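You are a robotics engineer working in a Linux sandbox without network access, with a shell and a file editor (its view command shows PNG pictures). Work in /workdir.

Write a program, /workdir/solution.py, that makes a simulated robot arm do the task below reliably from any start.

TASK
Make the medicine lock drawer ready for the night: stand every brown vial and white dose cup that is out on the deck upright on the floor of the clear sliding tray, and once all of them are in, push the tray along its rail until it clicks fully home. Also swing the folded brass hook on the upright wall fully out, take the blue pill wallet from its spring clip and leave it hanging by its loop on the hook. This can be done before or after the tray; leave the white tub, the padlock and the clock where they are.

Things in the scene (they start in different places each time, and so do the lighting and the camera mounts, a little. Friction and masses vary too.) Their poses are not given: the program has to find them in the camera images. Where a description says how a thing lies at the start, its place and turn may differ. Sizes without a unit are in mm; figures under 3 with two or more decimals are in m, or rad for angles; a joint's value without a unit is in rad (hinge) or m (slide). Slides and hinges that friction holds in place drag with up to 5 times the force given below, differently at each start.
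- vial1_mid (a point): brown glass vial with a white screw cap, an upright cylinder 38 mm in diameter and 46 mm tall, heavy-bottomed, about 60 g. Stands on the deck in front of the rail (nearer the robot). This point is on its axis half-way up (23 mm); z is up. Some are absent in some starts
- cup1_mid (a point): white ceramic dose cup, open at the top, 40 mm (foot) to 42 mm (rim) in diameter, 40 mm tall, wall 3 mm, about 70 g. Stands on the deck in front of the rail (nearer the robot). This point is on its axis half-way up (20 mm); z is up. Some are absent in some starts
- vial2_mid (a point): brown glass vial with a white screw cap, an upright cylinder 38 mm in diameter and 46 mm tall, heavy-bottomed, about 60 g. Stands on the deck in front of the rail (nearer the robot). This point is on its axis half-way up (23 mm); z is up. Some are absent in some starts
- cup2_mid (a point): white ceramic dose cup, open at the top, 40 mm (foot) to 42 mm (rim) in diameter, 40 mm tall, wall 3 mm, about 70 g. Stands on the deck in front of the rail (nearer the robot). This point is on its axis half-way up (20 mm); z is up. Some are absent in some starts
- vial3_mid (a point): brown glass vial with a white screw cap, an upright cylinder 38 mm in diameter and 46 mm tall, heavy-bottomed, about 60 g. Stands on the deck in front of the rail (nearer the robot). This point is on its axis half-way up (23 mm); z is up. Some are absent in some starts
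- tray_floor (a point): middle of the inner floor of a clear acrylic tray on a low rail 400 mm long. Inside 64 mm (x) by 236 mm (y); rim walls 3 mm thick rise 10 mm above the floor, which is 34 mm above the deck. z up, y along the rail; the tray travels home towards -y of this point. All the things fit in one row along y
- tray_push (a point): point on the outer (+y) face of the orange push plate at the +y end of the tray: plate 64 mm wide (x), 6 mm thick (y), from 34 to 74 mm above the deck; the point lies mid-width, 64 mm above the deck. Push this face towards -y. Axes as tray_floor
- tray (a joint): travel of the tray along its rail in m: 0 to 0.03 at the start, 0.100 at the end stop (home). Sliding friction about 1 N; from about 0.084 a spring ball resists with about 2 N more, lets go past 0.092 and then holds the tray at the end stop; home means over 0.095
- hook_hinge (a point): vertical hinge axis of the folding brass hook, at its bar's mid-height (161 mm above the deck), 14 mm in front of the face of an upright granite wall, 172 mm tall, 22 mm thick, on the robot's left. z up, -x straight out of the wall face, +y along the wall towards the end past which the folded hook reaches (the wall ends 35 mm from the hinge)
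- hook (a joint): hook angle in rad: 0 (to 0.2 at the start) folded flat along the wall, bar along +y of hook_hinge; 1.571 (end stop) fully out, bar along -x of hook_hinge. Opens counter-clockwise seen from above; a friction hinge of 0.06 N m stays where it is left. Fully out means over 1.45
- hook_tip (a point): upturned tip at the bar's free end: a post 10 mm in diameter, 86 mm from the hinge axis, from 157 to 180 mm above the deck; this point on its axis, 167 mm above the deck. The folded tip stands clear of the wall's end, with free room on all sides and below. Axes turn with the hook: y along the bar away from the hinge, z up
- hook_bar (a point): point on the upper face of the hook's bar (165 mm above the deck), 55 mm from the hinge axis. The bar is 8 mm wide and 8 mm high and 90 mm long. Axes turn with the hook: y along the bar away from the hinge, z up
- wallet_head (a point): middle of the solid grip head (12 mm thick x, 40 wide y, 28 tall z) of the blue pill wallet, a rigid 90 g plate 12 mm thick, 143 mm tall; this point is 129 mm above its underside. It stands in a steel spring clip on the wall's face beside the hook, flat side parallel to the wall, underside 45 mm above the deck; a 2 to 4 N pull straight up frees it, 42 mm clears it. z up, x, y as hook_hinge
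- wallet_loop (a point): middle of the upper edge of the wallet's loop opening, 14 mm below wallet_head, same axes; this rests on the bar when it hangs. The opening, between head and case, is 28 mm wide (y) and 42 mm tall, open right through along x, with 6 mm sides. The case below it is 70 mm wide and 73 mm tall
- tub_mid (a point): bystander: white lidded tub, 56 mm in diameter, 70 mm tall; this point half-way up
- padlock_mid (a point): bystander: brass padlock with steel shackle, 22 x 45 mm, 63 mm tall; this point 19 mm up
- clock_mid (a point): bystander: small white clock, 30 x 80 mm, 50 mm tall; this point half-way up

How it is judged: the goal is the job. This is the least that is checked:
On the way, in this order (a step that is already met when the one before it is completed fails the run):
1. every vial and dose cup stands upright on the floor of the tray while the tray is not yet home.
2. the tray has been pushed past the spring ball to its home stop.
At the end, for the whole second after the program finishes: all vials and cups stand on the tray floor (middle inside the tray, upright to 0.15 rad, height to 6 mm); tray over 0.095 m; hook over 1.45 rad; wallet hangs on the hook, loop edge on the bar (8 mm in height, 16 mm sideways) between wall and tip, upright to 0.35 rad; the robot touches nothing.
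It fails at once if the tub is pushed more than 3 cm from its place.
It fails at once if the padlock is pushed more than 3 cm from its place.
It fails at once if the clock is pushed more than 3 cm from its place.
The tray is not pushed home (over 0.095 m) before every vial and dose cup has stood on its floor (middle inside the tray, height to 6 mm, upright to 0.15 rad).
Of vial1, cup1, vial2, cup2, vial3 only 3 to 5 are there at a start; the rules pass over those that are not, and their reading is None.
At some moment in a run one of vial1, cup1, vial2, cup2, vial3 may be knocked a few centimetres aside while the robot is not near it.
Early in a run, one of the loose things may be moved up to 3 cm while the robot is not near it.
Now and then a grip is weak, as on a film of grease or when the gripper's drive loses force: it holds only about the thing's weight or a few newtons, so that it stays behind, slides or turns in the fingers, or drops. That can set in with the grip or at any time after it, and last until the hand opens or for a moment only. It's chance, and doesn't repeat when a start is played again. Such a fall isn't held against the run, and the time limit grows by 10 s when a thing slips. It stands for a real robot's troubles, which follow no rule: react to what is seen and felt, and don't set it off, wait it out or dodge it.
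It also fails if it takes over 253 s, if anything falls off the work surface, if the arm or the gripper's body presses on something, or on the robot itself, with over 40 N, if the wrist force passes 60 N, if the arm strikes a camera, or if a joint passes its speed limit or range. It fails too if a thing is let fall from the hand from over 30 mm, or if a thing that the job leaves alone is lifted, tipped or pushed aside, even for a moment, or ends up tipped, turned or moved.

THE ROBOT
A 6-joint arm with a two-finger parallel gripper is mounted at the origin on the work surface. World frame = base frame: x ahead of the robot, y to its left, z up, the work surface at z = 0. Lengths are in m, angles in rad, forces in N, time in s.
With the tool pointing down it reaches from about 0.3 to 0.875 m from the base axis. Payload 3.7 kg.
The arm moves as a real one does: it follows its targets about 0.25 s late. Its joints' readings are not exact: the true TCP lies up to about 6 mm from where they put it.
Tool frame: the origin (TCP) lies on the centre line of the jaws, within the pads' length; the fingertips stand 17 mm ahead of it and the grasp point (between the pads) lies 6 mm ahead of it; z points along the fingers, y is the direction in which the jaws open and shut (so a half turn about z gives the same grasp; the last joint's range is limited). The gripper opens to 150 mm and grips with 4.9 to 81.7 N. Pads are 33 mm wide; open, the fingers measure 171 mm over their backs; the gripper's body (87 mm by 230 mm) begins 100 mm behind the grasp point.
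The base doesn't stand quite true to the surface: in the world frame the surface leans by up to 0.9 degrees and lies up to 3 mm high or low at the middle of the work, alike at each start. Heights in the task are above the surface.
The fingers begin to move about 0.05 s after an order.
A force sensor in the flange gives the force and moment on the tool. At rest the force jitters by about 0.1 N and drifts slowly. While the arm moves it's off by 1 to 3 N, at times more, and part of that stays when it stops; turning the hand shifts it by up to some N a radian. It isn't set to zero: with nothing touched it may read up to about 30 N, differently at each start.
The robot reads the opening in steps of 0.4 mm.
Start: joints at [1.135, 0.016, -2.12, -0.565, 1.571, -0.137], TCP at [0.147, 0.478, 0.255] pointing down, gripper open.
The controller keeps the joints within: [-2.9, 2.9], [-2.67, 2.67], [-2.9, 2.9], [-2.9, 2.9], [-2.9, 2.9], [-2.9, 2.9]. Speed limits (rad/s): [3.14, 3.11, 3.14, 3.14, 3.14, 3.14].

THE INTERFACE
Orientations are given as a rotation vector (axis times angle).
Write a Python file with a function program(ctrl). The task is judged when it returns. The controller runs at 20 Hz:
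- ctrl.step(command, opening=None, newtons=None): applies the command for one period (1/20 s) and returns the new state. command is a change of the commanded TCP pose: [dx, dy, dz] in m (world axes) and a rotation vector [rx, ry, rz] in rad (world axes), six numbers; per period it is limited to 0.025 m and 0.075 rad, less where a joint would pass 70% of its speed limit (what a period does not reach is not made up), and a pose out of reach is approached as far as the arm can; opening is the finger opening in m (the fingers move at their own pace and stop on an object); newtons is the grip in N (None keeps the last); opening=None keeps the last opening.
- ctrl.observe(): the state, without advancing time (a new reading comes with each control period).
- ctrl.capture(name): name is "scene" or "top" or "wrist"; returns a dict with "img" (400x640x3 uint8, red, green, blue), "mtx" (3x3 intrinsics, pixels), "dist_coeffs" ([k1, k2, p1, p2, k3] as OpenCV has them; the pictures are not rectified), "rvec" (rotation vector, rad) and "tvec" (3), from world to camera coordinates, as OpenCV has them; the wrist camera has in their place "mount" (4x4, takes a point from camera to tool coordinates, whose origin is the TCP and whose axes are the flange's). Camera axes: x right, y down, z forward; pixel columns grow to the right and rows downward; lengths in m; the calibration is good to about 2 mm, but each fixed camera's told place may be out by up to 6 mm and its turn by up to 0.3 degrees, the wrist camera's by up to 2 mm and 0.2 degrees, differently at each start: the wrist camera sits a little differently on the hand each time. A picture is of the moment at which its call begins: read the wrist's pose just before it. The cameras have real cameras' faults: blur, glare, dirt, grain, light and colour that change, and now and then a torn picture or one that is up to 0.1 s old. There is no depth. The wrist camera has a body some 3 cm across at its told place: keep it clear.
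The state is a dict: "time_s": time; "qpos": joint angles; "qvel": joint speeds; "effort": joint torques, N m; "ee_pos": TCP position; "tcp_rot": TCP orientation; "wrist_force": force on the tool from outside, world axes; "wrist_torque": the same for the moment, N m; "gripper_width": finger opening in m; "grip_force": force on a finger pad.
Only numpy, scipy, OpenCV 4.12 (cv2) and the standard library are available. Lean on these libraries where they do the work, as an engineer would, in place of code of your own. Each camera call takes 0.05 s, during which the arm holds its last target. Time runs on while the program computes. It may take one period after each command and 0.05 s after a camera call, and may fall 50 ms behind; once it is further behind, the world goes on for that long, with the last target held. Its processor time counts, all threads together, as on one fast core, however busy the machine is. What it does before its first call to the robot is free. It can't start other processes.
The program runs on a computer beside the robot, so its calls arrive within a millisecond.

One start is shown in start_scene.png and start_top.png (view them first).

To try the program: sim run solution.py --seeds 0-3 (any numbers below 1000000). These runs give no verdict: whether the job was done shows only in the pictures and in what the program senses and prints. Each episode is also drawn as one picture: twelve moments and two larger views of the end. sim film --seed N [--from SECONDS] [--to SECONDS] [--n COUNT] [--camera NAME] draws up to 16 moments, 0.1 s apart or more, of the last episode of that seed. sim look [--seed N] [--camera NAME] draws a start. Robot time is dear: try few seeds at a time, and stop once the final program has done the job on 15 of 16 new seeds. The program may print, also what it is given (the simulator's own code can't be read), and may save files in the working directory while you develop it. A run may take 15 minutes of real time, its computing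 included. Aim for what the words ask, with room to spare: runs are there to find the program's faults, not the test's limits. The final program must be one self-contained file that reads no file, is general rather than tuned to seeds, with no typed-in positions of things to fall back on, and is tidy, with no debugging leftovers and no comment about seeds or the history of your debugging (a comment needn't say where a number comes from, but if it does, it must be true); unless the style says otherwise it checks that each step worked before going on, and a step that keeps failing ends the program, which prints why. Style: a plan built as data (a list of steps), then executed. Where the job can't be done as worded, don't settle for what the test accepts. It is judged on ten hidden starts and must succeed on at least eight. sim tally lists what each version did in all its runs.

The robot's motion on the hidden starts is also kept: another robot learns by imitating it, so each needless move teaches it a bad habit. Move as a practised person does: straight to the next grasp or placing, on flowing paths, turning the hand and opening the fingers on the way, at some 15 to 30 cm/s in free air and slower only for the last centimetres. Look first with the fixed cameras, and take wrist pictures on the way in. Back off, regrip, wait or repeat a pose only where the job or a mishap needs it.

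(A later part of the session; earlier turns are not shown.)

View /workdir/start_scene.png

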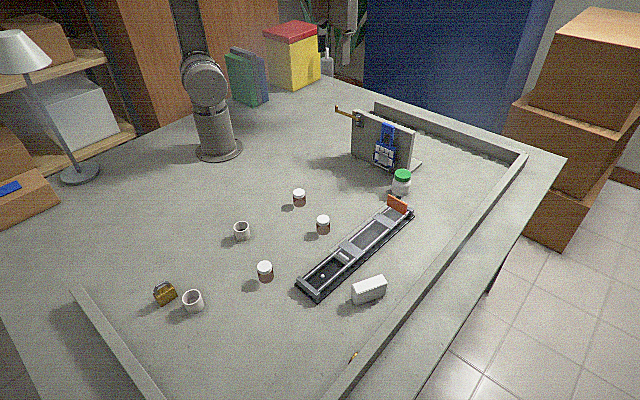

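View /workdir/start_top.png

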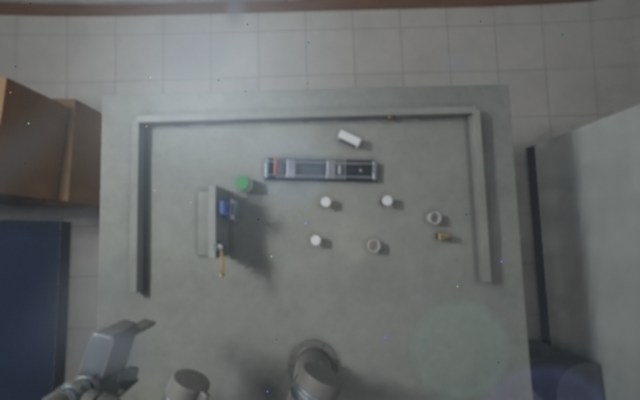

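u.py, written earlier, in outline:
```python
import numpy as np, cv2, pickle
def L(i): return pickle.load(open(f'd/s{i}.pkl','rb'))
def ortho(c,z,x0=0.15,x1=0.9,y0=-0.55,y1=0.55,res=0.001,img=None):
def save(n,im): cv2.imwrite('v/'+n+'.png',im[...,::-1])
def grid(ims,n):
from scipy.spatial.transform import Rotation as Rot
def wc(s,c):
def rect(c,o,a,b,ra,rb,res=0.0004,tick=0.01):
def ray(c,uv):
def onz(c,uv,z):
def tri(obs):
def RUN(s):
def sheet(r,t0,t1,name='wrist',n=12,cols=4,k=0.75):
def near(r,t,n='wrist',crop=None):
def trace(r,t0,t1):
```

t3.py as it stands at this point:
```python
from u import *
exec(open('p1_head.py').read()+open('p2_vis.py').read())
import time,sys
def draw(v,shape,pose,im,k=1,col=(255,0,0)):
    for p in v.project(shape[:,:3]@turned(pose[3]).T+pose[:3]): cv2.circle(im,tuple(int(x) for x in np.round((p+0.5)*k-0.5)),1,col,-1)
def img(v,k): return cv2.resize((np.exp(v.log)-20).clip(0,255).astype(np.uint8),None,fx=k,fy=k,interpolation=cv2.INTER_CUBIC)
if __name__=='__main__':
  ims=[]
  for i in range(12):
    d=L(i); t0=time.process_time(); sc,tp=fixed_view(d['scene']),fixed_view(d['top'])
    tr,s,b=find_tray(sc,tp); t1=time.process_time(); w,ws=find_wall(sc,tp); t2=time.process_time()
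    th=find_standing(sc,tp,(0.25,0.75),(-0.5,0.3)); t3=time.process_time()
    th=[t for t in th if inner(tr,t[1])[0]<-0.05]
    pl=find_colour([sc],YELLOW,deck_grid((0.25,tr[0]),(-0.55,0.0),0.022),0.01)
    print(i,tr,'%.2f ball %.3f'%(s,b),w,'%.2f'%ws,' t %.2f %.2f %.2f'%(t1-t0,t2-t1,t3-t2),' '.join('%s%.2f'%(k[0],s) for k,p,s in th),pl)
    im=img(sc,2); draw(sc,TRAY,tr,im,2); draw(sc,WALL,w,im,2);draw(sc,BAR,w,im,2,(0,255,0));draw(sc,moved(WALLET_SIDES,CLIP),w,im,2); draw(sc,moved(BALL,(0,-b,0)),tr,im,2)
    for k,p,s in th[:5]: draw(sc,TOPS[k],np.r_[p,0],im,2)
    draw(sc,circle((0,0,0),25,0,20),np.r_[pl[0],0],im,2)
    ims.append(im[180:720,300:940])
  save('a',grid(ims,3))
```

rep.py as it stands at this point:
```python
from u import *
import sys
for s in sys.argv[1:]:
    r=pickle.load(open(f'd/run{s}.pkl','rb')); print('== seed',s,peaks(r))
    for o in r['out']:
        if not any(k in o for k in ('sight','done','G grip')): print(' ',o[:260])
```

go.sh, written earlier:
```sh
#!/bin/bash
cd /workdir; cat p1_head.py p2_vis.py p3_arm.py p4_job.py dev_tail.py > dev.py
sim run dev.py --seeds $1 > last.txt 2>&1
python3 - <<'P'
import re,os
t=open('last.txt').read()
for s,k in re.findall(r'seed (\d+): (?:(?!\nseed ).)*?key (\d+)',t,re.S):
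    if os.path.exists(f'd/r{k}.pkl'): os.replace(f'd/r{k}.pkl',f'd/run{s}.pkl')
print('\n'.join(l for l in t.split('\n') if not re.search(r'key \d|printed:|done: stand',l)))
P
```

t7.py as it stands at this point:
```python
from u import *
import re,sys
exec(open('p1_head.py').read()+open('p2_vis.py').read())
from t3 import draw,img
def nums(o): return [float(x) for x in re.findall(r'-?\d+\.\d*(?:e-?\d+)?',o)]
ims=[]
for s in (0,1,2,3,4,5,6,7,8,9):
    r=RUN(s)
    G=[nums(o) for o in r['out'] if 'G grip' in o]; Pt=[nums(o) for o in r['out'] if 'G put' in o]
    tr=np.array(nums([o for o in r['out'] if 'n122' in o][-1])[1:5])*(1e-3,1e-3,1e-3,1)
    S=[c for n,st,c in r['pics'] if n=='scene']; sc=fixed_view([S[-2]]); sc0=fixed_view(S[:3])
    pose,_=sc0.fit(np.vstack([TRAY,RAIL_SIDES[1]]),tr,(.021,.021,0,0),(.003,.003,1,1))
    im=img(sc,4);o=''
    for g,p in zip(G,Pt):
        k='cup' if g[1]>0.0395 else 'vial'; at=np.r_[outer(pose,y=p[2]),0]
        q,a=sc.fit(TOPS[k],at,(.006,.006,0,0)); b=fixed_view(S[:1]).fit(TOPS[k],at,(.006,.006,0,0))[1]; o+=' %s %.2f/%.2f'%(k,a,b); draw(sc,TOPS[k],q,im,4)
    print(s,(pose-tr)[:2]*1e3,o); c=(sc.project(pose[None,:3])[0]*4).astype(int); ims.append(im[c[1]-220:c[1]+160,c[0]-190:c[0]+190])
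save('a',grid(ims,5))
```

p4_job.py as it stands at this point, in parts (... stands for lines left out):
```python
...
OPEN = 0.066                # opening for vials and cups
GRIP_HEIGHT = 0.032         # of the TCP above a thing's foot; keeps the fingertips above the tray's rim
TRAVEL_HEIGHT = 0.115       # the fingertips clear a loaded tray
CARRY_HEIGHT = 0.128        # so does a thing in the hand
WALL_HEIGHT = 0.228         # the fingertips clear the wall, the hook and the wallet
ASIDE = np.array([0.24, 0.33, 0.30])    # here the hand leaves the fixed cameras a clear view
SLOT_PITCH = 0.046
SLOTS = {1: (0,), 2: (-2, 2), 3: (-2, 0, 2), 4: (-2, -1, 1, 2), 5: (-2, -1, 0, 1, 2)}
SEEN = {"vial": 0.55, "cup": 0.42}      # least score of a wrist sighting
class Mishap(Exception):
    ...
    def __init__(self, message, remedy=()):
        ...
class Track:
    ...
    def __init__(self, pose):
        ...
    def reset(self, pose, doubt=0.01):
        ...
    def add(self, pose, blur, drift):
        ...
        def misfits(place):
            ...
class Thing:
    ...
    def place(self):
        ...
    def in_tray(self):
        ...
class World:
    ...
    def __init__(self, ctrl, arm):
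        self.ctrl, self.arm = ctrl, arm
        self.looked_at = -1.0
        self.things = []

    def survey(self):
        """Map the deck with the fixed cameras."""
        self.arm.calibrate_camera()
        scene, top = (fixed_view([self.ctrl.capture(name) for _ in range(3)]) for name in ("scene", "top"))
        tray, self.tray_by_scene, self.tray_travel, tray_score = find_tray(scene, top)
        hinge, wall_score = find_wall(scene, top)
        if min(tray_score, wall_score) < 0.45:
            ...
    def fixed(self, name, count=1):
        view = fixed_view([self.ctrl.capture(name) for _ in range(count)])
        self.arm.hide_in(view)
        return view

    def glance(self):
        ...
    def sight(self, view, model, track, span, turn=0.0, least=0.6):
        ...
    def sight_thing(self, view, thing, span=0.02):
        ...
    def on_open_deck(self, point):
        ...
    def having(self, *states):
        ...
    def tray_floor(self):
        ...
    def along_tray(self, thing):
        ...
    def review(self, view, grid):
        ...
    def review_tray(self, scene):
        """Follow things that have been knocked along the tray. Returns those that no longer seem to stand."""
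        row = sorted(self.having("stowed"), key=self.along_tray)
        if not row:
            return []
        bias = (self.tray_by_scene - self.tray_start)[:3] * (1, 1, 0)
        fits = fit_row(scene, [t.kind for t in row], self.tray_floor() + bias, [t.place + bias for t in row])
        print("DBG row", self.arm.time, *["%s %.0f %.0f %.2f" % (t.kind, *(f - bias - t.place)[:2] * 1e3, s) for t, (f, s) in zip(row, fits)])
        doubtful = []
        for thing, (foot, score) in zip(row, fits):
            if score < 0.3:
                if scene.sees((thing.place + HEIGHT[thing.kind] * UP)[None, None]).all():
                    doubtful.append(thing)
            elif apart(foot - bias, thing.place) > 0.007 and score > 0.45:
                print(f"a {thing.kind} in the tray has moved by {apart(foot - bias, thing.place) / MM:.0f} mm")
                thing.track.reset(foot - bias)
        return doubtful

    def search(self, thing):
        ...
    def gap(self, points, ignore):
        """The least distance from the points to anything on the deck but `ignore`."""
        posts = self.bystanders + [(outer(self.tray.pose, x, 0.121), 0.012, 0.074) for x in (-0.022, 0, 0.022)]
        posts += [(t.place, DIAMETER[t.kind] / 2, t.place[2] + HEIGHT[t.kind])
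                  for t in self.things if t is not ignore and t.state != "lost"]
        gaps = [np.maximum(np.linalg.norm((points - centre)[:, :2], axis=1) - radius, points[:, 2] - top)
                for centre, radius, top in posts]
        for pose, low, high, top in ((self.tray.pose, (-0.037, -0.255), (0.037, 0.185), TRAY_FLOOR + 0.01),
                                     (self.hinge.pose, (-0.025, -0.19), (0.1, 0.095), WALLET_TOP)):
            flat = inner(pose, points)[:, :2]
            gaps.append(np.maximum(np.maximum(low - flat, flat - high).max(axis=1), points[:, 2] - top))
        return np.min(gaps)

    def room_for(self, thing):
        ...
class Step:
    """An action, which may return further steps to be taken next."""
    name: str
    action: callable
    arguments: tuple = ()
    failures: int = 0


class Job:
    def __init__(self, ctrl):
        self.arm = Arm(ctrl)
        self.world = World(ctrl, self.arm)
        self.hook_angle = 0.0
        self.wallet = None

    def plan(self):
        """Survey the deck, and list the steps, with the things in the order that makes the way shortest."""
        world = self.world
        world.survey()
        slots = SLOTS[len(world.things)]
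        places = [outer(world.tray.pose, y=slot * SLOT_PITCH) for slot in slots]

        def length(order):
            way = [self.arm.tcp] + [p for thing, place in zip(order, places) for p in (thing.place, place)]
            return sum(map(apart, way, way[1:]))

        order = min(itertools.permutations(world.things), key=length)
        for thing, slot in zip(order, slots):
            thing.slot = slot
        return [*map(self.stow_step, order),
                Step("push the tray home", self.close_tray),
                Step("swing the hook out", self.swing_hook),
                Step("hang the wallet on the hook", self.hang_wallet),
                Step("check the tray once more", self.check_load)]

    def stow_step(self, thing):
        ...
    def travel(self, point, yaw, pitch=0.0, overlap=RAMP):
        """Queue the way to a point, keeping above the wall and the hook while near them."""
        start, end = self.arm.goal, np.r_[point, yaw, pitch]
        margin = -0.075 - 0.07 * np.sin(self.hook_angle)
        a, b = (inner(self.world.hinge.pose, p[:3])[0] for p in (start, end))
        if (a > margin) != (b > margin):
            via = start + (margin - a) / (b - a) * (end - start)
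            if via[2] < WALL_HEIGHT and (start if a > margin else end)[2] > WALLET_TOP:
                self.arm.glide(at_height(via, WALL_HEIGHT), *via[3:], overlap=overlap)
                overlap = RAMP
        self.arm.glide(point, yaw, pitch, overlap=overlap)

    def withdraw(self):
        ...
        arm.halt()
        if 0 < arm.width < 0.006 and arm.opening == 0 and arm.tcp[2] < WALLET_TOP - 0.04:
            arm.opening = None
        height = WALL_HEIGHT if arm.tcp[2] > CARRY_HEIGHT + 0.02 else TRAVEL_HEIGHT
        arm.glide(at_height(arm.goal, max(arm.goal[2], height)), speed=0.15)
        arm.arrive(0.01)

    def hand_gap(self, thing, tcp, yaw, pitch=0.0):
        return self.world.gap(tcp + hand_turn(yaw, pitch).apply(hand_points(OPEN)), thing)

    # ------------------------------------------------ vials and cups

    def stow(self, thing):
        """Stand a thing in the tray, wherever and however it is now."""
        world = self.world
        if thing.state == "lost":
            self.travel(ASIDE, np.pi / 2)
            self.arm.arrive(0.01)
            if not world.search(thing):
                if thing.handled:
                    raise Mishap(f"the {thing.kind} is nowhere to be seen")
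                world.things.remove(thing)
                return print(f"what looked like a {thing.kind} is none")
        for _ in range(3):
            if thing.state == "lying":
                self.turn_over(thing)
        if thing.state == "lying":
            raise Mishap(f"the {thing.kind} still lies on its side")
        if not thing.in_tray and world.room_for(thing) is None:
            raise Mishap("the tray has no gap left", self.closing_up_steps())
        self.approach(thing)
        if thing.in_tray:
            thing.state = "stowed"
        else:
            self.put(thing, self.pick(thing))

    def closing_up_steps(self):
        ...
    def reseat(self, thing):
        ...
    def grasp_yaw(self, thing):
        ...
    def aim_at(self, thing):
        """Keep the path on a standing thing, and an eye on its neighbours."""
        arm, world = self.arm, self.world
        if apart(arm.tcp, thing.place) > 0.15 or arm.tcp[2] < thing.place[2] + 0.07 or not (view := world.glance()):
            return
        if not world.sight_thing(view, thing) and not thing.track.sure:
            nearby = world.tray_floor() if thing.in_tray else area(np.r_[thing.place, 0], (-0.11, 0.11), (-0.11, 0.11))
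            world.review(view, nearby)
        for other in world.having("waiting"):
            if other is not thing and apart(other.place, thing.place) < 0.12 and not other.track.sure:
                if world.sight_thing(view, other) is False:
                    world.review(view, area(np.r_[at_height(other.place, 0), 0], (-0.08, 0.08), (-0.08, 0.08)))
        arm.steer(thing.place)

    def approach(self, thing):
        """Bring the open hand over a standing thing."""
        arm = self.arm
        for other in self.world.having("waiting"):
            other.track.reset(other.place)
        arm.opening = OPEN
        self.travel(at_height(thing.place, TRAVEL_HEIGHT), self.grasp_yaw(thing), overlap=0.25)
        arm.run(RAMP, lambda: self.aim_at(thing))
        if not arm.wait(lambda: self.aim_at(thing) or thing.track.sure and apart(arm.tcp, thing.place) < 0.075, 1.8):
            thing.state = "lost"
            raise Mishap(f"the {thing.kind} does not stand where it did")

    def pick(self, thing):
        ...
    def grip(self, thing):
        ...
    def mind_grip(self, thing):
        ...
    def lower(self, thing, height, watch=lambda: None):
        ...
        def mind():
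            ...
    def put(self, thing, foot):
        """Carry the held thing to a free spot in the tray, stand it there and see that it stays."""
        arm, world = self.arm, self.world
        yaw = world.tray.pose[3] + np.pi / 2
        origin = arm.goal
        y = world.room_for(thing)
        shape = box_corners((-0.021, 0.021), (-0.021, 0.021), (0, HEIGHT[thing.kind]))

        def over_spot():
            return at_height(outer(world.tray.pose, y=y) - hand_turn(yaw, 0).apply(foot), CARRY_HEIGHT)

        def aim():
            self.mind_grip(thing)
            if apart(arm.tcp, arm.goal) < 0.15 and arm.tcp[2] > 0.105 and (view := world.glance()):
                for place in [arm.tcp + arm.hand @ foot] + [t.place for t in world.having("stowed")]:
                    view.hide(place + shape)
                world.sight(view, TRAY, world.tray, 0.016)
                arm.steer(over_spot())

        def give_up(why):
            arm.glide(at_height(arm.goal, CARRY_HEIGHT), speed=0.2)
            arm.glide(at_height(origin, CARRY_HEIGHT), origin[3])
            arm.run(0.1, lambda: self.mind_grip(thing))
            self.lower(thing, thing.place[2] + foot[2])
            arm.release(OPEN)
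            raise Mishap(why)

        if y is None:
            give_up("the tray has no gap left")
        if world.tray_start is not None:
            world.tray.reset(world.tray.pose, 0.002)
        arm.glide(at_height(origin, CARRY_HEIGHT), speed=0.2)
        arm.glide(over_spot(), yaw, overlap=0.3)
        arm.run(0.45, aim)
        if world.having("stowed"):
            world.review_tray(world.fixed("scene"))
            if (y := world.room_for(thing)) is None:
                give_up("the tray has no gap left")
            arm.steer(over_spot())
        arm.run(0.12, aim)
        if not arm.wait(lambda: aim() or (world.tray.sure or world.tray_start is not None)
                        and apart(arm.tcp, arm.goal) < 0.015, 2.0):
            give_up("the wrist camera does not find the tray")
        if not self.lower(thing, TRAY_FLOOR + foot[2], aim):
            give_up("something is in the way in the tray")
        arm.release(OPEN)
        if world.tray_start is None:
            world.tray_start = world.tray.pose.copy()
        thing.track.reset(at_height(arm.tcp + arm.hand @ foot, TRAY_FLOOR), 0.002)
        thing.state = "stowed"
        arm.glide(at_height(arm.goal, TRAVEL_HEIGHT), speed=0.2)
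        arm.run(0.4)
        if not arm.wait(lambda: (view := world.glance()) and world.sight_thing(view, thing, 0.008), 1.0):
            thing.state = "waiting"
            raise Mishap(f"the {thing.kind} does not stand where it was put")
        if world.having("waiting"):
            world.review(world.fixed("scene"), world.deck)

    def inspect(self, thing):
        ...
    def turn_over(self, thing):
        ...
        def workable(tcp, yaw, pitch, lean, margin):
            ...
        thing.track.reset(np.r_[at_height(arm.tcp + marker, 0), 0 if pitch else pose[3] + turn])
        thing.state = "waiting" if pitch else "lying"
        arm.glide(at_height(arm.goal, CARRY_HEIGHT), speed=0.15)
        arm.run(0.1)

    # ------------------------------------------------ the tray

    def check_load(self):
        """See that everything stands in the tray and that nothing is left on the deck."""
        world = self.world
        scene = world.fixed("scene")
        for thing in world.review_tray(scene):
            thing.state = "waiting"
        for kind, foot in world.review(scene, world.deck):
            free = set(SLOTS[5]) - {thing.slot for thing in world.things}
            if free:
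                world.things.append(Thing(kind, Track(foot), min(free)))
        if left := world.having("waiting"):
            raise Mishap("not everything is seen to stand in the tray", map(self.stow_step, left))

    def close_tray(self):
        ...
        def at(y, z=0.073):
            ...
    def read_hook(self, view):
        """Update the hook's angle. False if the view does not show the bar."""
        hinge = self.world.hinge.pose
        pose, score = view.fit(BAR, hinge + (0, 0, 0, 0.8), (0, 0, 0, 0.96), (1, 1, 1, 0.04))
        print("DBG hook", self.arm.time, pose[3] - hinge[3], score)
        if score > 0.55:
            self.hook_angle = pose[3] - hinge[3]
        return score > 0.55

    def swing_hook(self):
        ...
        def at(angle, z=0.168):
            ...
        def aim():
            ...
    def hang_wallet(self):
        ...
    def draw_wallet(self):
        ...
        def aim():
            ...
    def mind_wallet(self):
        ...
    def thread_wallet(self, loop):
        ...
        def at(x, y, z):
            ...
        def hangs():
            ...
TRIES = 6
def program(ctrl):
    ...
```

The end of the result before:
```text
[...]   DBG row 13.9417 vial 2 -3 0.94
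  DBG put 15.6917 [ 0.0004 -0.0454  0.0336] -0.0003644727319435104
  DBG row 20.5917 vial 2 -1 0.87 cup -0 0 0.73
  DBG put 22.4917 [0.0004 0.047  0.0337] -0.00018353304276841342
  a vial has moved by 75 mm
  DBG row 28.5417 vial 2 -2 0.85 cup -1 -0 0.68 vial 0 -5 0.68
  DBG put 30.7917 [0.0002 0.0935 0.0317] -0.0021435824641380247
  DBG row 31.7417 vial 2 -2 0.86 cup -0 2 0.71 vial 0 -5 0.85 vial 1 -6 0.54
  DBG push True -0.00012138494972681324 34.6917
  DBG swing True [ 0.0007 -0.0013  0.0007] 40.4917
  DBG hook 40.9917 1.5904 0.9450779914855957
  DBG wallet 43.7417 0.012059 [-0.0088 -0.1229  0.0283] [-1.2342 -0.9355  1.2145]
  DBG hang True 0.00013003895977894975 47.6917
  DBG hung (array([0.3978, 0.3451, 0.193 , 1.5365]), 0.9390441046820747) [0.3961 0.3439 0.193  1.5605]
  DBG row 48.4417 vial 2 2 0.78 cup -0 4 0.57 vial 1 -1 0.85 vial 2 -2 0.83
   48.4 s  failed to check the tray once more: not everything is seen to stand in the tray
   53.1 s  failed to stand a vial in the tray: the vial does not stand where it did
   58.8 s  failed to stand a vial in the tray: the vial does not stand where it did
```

```bash
cd /workdir; cat > t8.py <<'E'
from u import *
import re,sys
exec(open('p1_head.py').read()+open('p2_vis.py').read())
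from t3 import draw,img
r=RUN(12); print(*[o for o in r['out'] if 'sight' in o][-3:],sep='\n'); print(*[o for o in r['out'] if 'sight 2' in o or 'moved' in o or 'grip' in o][-34:-12],sep='\n')
z=(290,150,4)
save('a',grid([near(r,48.4,'scene',(280,60,2)),near(r,22.7,'scene',(200,100,2)),near(r,0,'scene',(200,100,2)),near(RUN(3),35.1,'scene',z),near(RUN(3),37.6,'scene',z),near(RUN(10),27.1,'scene',z)],3))
E
python3 t8.py
```

View /workdir/v/a.png

```text
DBG sight 61.99 n40 [402.6239 388.1154   0.       0.    ] 0.37 v0.24 [380.3839 369.3154] False [0.3034 0.3493 0.2175]
DBG sight 62.14 n40 [402.6239 372.5954   0.       0.    ] 0.53 v0.24 [380.3839 369.3154] False [0.3251 0.3553 0.1888]
DBG sight 62.29 n40 [388.3839 378.5954   0.       0.    ] 0.55 v0.23 [380.3839 369.3154] False [0.3452 0.3628 0.1605]
DBG sight 20.74 n122 [684.7725 -13.701   34.      -0.0807] 0.89 v0.26 [684.7725 -13.221 ] False [ 0.63   -0.052   0.1294]
DBG sight 20.89 n122 [685.1217 -10.5932  34.      -0.0807] 0.90 v0.18 [684.8017 -13.3932] True [ 0.645  -0.0293  0.129 ]
DBG sight 21.04 n122 [695.2228   2.1807  34.      -0.0807] 0.81 v0.22 [684.4228 -13.0993] True [ 0.6642 -0.003   0.1293]
DBG sight 21.19 n122 [687.6869 -10.2951  34.      -0.0807] 0.77 v0.15 [684.5669 -12.6951] True [0.6794 0.0192 0.1292]
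DBG sight 21.34 n122 [684.9293 -12.2685  34.      -0.0807] 0.98 v0.05 [684.9293 -12.7485] True [0.6856 0.0293 0.1287]
DBG sight 21.49 n122 [685.1595 -12.3119  34.      -0.0807] 0.98 v0.01 [684.8395 -12.7919] True [0.6874 0.0321 0.1287]
DBG sight 21.64 n122 [684.946  -12.1491  34.      -0.0807] 0.98 v0.02 [684.946  -12.6291] True [0.688  0.0331 0.1264]
DBG sight 21.79 n122 [684.9527 -12.0724  34.      -0.0807] 0.98 v0.08 [684.9527 -12.5524] True [0.6891 0.0335 0.1182]
DBG sight 22.84 n40 [689.5853  34.4563  34.       0.    ] 0.83 v0.01 [689.3453  33.9763] False [0.6885 0.0344 0.0666]
a vial has moved by 75 mm
DBG sight 24.19 n40 [609.8321 -32.4114   0.       0.    ] 0.96 v0.05 [614.7121 -32.8914] False [0.6599 0.0089 0.1167]
DBG sight 24.34 n40 [609.9388 -32.2602   0.       0.    ] 0.89 v0.05 [610.4988 -31.9402] False [0.654  0.0035 0.1167]
DBG sight 24.49 n40 [611.6548 -28.7661   0.       0.    ] 0.81 v0.06 [610.4548 -31.8861] True [ 0.6473 -0.0017  0.1167]
DBG sight 24.64 n40 [611.6794 -29.5261   0.       0.    ] 0.82 v0.06 [610.8794 -30.8061] True [ 0.6394 -0.0066  0.1167]
DBG sight 24.79 n40 [611.6028 -29.6962   0.       0.    ] 0.80 v0.05 [611.2828 -30.1762] True [ 0.6326 -0.0115  0.1167]
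DBG sight 24.94 n40 [611.9905 -31.1997   0.       0.    ] 0.84 v0.05 [611.5105 -29.9197] True [ 0.6266 -0.0161  0.1167]
DBG sight 25.09 n40 [612.0247 -31.418    0.       0.    ] 0.84 v0.05 [611.7047 -30.138 ] True [ 0.621  -0.0208  0.1166]
DBG sight 25.24 n40 [611.5518 -32.3457   0.       0.    ] 0.79 v0.05 [611.8718 -30.3457] True [ 0.6163 -0.0254  0.1143]
DBG sight 25.39 n40 [611.3893 -30.1678   0.       0.    ] 0.73 v0.10 [611.8693 -30.6478] True [ 0.6146 -0.0281  0.1038]
DBG sight 25.54 n40 [611.0625 -32.1362   0.       0.    ] 0.58 v0.15 [611.8625 -30.4562] True [ 0.6134 -0.029   0.0834]
DBG grip 26.2917 0.037733 [ 0.6125 -0.0304  0.0339] [ 0.6117 -0.0308  0.    ]
DBG sight 27.09 n122 [684.4424 -11.2843  34.      -0.0807] 0.86 v0.16 [684.9224 -12.4843] False [ 0.6126 -0.0309  0.1067]
```

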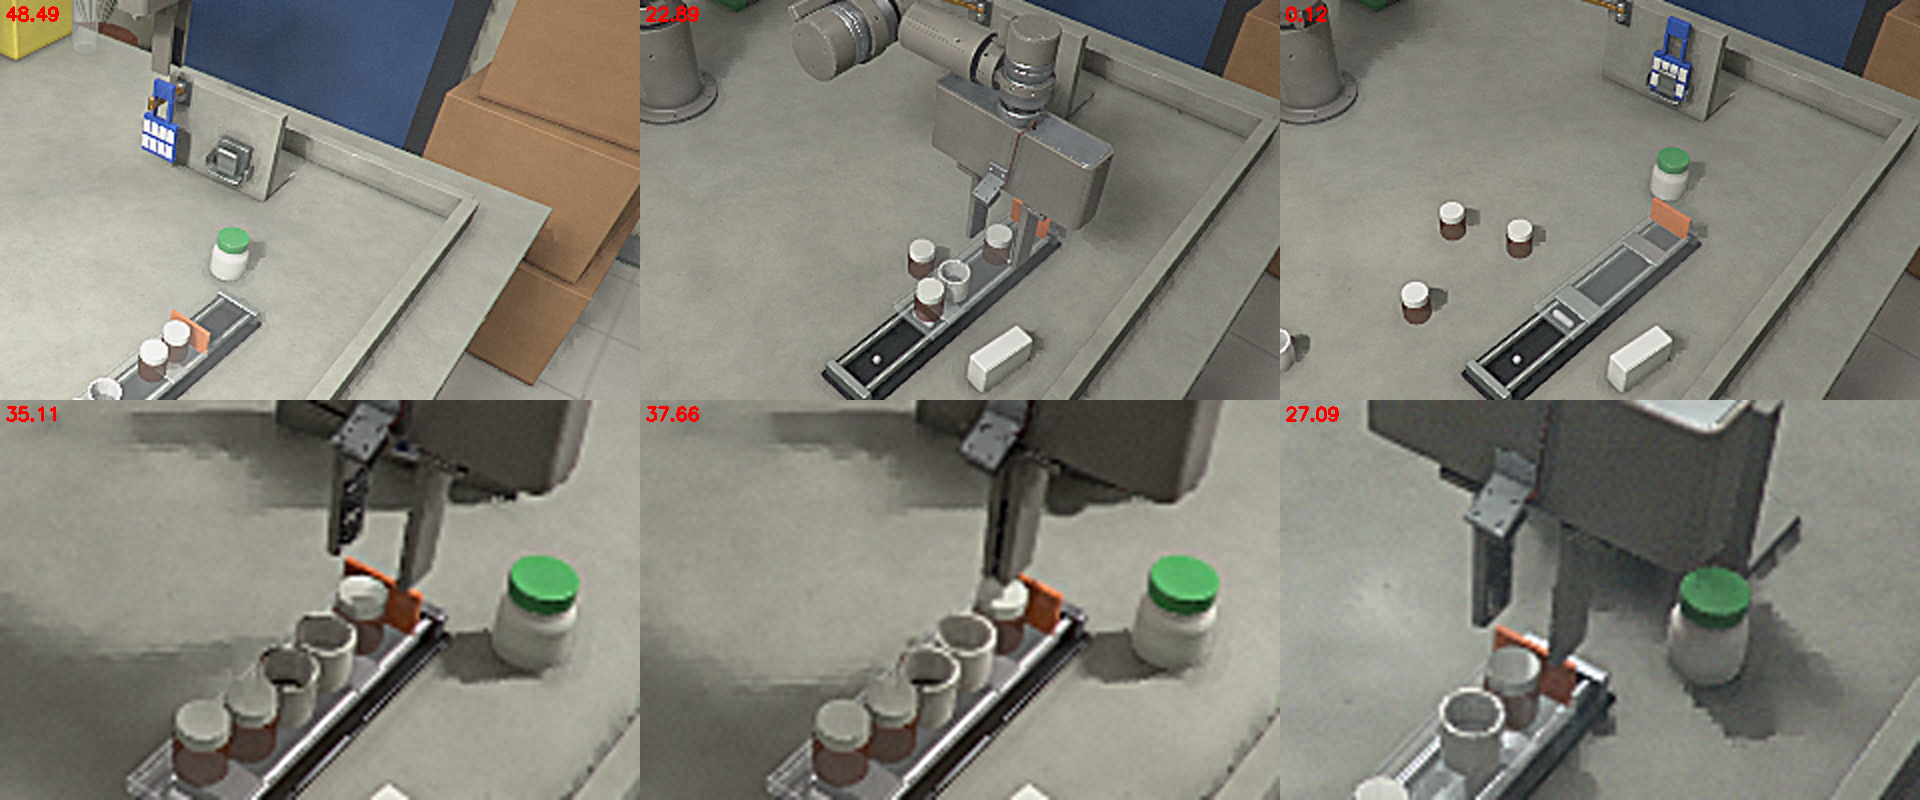

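```bash
cd /workdir; python3 - <<'E'
s=open('p4_job.py').read()
def rep(a,b):
    global s
    assert a in s,a
    s=s.replace(a,b)
rep('''        view = fixed_view([self.ctrl.capture(name) for _ in range(count)])
        self.arm.hide_in(view)
''','''        """A fixed camera's view without the robot, the wall and what hangs on it."""
        view = fixed_view([self.ctrl.capture(name) for _ in range(count)])
        self.arm.hide_in(view)
        corners = box_corners((-0.025 - self.hook_reach, 0.04), (-0.19, 0.045), (0.045 - HINGE_HEIGHT, 0.035))
        view.hide(np.array([outer(self.hinge.pose, *corner) for corner in corners]))
''')
rep('''        self.things = []

    def survey''','''        self.things = []
        self.hook_angle = 0.0

    @property
    def hook_reach(self):
        """How much further from the wall the hook reaches than when it is folded."""
        return 0.075 * max(np.sin(self.hook_angle), 0)

    def survey''')
rep('''        self.hook_angle = 0.0
        self.wallet = None''','''        self.wallet = None''')
a=s.index('class Job:'); s=s[:a]+s[a:].replace('self.hook_angle','world.hook_angle')
rep('''        hinge = self.world.hinge.pose
        pose, score = view.fit(BAR''','''        world = self.world
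        hinge = world.hinge.pose
        pose, score = view.fit(BAR''')
rep('(self.hinge.pose, (-0.025, -0.19)','(self.hinge.pose, (-0.025 - self.hook_reach, -0.19)')
a=s.index('        start, end = self.arm.goal, np.r_[point');b=s.index('    def hand_gap')
s=s[:a]+'''        arm, world = self.arm, self.world
        start, end = arm.goal, np.r_[point, yaw, pitch]
        depths = [inner(world.hinge.pose, p[:3])[0] + 0.075 + world.hook_reach for p in (start, end)]
        if max(depths) > 0:
            for depth, share in zip(depths, (0, 1)):
                via = start + (share if depth > 0 else depths[0] / (depths[0] - depths[1])) * (end - start)
                if via[2] < WALL_HEIGHT - MM:
                    arm.glide(at_height(via, WALL_HEIGHT), *via[3:], overlap=overlap)
                    overlap = 0.1 if depth > 0 else RAMP
        arm.glide(point, yaw, pitch, overlap=overlap)

    def withdraw(self):
        """After a mishap: stop, and rise clear."""
        arm = self.arm
        arm.halt()
        height = WALL_HEIGHT if arm.tcp[2] > CARRY_HEIGHT + 0.02 else TRAVEL_HEIGHT
        arm.glide(at_height(arm.goal, max(arm.goal[2], height)), speed=0.15)
        arm.arrive(0.01)

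'''+s[b:]
rep('''            if score < 0.3:
                if scene.sees((thing.place + HEIGHT[thing.kind] * UP)[None, None]).all():
                    doubtful.append(thing)
            elif apart(foot - bias, thing.place) > 0.007 and score > 0.45:
''','''            if score < 0.3 and apart(thing.place, self.arm.tcp) > 0.08:
                # A top in the shade is no brighter than its surroundings, but it still has an outline.
                _, outline = scene.fit(TOPS[thing.kind], np.r_[thing.place + bias, 0], (0.008, 0.008, 0, 0))
                print("DBG outline", outline)
                if outline < {"vial": 0.62, "cup": 0.18}[thing.kind]:
                    doubtful.append(thing)
            elif score > 0.45 and apart(foot - bias, thing.place) > 0.007:
''')
rep('''    def check_load(self):
        """See that everything stands in the tray and that nothing is left on the deck."""''','''    def check_load(self):
        """See that everything stands in the tray, and that nothing is left on the deck."""''')
rep('''        for other in self.world.having("waiting"):
            other.track.reset(other.place)
        arm.opening = OPEN
        self.travel(at_height(thing.place, TRAVEL_HEIGHT), self.grasp_yaw(thing), overlap=0.25)
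''','''        for other in self.world.having("waiting"):
            other.track.reset(other.place)
        hover, yaw = at_height(thing.place, TRAVEL_HEIGHT), self.grasp_yaw(thing)
        if self.hand_gap(thing, hover, yaw) < 0.005:
            raise Mishap(f"the {thing.kind} stands too near the wall")
        arm.opening = OPEN
        self.travel(hover, yaw, overlap=0.25)
''')
open('p4_job.py','w').write(s)
E
cat > inject_lay.py <<'E'

_put=Job.put; _laid=set()
def _lay(self,thing,foot):
    arm,world=self.arm,self.world
    if thing.kind in _laid: return _put(self,thing,foot)
    _laid.add(thing.kind)
    rng=np.random.default_rng(int(abs(arm.force[0])*1e4))
    for _ in range(3000):
        spot=outer(world.tray.pose,rng.uniform(-0.25,-0.08),rng.uniform(-0.2,0.15),0.032-TRAY_FLOOR); yaw=rng.uniform(-1.6,2.0); p=rng.choice([-1.05,1.05])
        lean=yaw+(np.pi if p>0 else 0)
        if apart(spot,BASE)>0.42 and np.cos(lean-np.arctan2(spot[1],spot[0]))>-0.1 and self.hand_gap(thing,spot,yaw,p)>0.015 and world.gap(spot[None]*(1,1,0),thing)>0.045: break
    print('LAY',thing.kind,spot,'top heading',lean)
    arm.glide(at_height(arm.goal,0.14)); arm.glide(at_height(spot,0.14),yaw,p); arm.run(0.1)
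    arm.glide(spot,speed=0.08); arm.arrive(0.002,arm.feel(-UP,4)); arm.release(OPEN)
    arm.glide(at_height(spot,CARRY_HEIGHT),speed=0.15); arm.glide(at_height(spot,CARRY_HEIGHT),np.pi/2,0); arm.run(); arm.grip(14); self.mind_grip(thing)
Job.put=_lay
Job.swing_hook=Job.hang_wallet=Job.close_tray=lambda s:None
_stow=Job.stow
Job.stow=lambda s,t: _stow(s,t) if t.kind not in _laid or t.handled else s.world.things.remove(t)
E
sed -i 's/p4_job.py dev_tail.py/p4_job.py $2 dev_tail.py/' go.sh; ./go.sh 5,8,11 inject_lay.py | grep -v drawn; python3 rep.py 5 8 11
```

```text
seed 5: ran (37.74 s, 0.34 s of it while the program computed)
  peaks (forces smoothed over 0.04 s; joint_speed as a share of its limit): {'wrist_N': 6.51, 'joint_speed': 0.39}
    LAY vial [ 0.4672 -0.2109  0.032 ] top heading 1.0355698704932674
     11.1 s  failed to stand a vial in the tray: the vial slipped from the fingers
    a vial has moved by 45 mm
    LAY cup [ 0.4852 -0.1855  0.032 ] top heading -1.4861097035671655
     30.6 s  failed to stand a cup in the tray: the cup slipped from the fingers
    a cup has moved by 52 mm
    The tray is loaded and home, and the wallet hangs on the hook.
seed 8: ran (61.35 s, 0.45 s of it while the program computed)
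  peaks (forces smoothed over 0.04 s; joint_speed as a share of its limit): {'wrist_N': 6.55, 'joint_speed': 0.36}
    LAY vial [ 0.4102 -0.1479  0.032 ] top heading 4.547213551918933
     11.9 s  failed to stand a vial in the tray: the vial slipped from the fingers
    a vial has moved by 72 mm
    LAY cup [ 0.3674 -0.3498  0.032 ] top heading 4.167835043567175
     25.7 s  failed to stand a cup in the tray: the cup slipped from the fingers
    a cup has moved by 38 mm
     27.8 s  failed to stand a cup in the tray: the cup does not stand where it did
    a cup has moved by 22 mm
     35.7 s  failed to stand a cup in the tray: the cup does not stand where it did
    a cup has moved by 22 mm
     43.7 s  failed to stand a cup in the tray: the cup does not stand where it did
    a cup has moved by 22 mm
     51.8 s  failed to stand a cup in the tray: the cup does not stand where it did
    a cup has moved by 22 mm
     59.8 s  failed to stand a cup in the tray: the cup does not stand where it did
    Giving up: could not stand a cup in the tray in 6 tries; the cup does not stand where it did.
seed 11: ran (35.56 s, 1.31 s of it while the program computed)
  peaks (forces smoothed over 0.04 s; joint_speed as a share of its limit): {'wrist_N': 16.7, 'joint_speed': 0.46}
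    LAY vial [ 0.4393 -0.0492  0.032 ] top heading 4.507059823202127
     12.1 s  failed to stand a vial in the tray: the vial slipped from the fingers
    LAY cup [ 0.4284 -0.0664  0.032 ] top heading 5.087575800089267
     20.2 s  failed to stand a vial in the tray: the cup slipped from the fingers
     22.3 s  failed to stand a vial in the tray: the cup does not stand where it did
    a vial has moved by 51 mm
     30.0 s  failed to stand a vial in the tray: there is no room for the fingers around the lying cup
     32.3 s  failed to stand a vial in the tray: there is no room for the fingers around the lying cup
     34.0 s  failed to stand a vial in the tray: there is no room for the fingers around the lying cup
    Giving up: could not stand a vial in the tray in 6 tries; there is no room for the fingers around the lying cup.
3 run

== seed 5 []
  DBG survey [ 0.6906 -0.1526  0.034  -0.013 ] 0.07319065561211971 [0.4237 0.3253 0.161  1.5791] [('vial', array([0.4845, 0.1421, 0.    ]), 0.95), ('cup', array([ 0.5106, -0.1562,  0.    ]), 0.85), ('cup', array([0.4847, 0.0061, 0.    ]), 0.76)] [-0.0016 -0.    
  LAY vial [ 0.4672 -0.2109  0.032 ] top heading 1.0355698704932674
   11.1 s  failed to stand a vial in the tray: the vial slipped from the fingers
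  a vial has moved by 45 mm
  DBG put 16.525 [ 0.0008 -0.0913  0.0335] -0.0003429153398055579
  LAY cup [ 0.4852 -0.1855  0.032 ] top heading -1.4861097035671655
   30.6 s  failed to stand a cup in the tray: the cup slipped from the fingers
  a cup has moved by 52 mm
  DBG row 33.625 vial 0 -1 0.72
  DBG put 35.475 [0.0009 0.0011 0.0337] -0.0002687278546476962
  DBG row 35.825 vial -3 -1 0.34 cup 3 -58 0.19
  The tray is loaded and home, and the wallet hangs on the hook.
== seed 8 []
  DBG survey [ 0.572  -0.1639  0.034  -0.0639] 0.09684129507277237 [0.5004 0.2266 0.161  1.798 ] [('vial', array([ 0.4265, -0.2448,  0.    ]), 0.95), ('vial', array([ 0.4818, -0.0078,  0.    ]), 0.92), ('cup', array([ 0.462 , -0.3172,  0.    ]), 0.81), ('vial', 
  LAY vial [ 0.4102 -0.1479  0.032 ] top heading 4.547213551918933
   11.9 s  failed to stand a vial in the tray: the vial slipped from the fingers
  DBG put 16.175 [ 0.0004 -0.0908  0.0389] 0.005132843801631676
  a vial has moved by 72 mm
  LAY cup [ 0.3674 -0.3498  0.032 ] top heading 4.167835043567175
   25.7 s  failed to stand a cup in the tray: the cup slipped from the fingers
  a cup has moved by 38 mm
   27.8 s  failed to stand a cup in the tray: the cup does not stand where it did
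  a cup has moved by 22 mm
   35.7 s  failed to stand a cup in the tray: the cup does not stand where it did
  a cup has moved by 22 mm
   43.7 s  failed to stand a cup in the tray: the cup does not stand where it did
  a cup has moved by 22 mm
   51.8 s  failed to stand a cup in the tray: the cup does not stand where it did
  a cup has moved by 22 mm
   59.8 s  failed to stand a cup in the tray: the cup does not stand where it did
  Giving up: could not stand a cup in the tray in 6 tries; the cup does not stand where it did.
== seed 11 [(17.44, 25)]
  DBG survey [0.67   0.0209 0.034  0.0321] 0.09406505589089065 [0.3815 0.3574 0.161  1.5264] [('vial', array([0.5503, 0.0731, 0.    ]), 0.95), ('vial', array([ 0.3504, -0.2455,  0.    ]), 0.94), ('cup', array([ 0.5137, -0.2202,  0.    ]), 0.8)] [ 0.0012 -0.0004 
  LAY vial [ 0.4393 -0.0492  0.032 ] top heading 4.507059823202127
   12.1 s  failed to stand a vial in the tray: the vial slipped from the fingers
  LAY cup [ 0.4284 -0.0664  0.032 ] top heading 5.087575800089267
   20.2 s  failed to stand a vial in the tray: the cup slipped from the fingers
   22.3 s  failed to stand a vial in the tray: the cup does not stand where it did
  a vial has moved by 51 mm
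  DBG lying [(array([ 0.4173, -0.0701,  0.    ,  3.977 ]), np.float64(0.7403580364095173)), (array([ 0.6751, -0.1752,  0.    ,  0.    ]), np.float64(0.7472220291277161)), (array([ 0.4763, -0.426 ,  0.    ,  5.8096]), np.float64(0.7148705597207683)), (array([ 0.6
  DBG inspect [ 0.679  -0.1854  0.      3.0916] 0.7900760448510352
   30.0 s  failed to stand a vial in the tray: there is no room for the fingers around the lying cup
  DBG inspect [ 0.6796 -0.186   0.      3.0916] 0.7930705822045508
   32.3 s  failed to stand a vial in the tray: there is no room for the fingers around the lying cup
  DBG inspect [ 0.6796 -0.1857  0.      3.1416] 0.7949820623566264
   34.0 s  failed to stand a vial in the tray: there is no room for the fingers around the lying cup
  Giving up: could not stand a vial in the tray in 6 tries; there is no room for the fingers around the lying cup.
```

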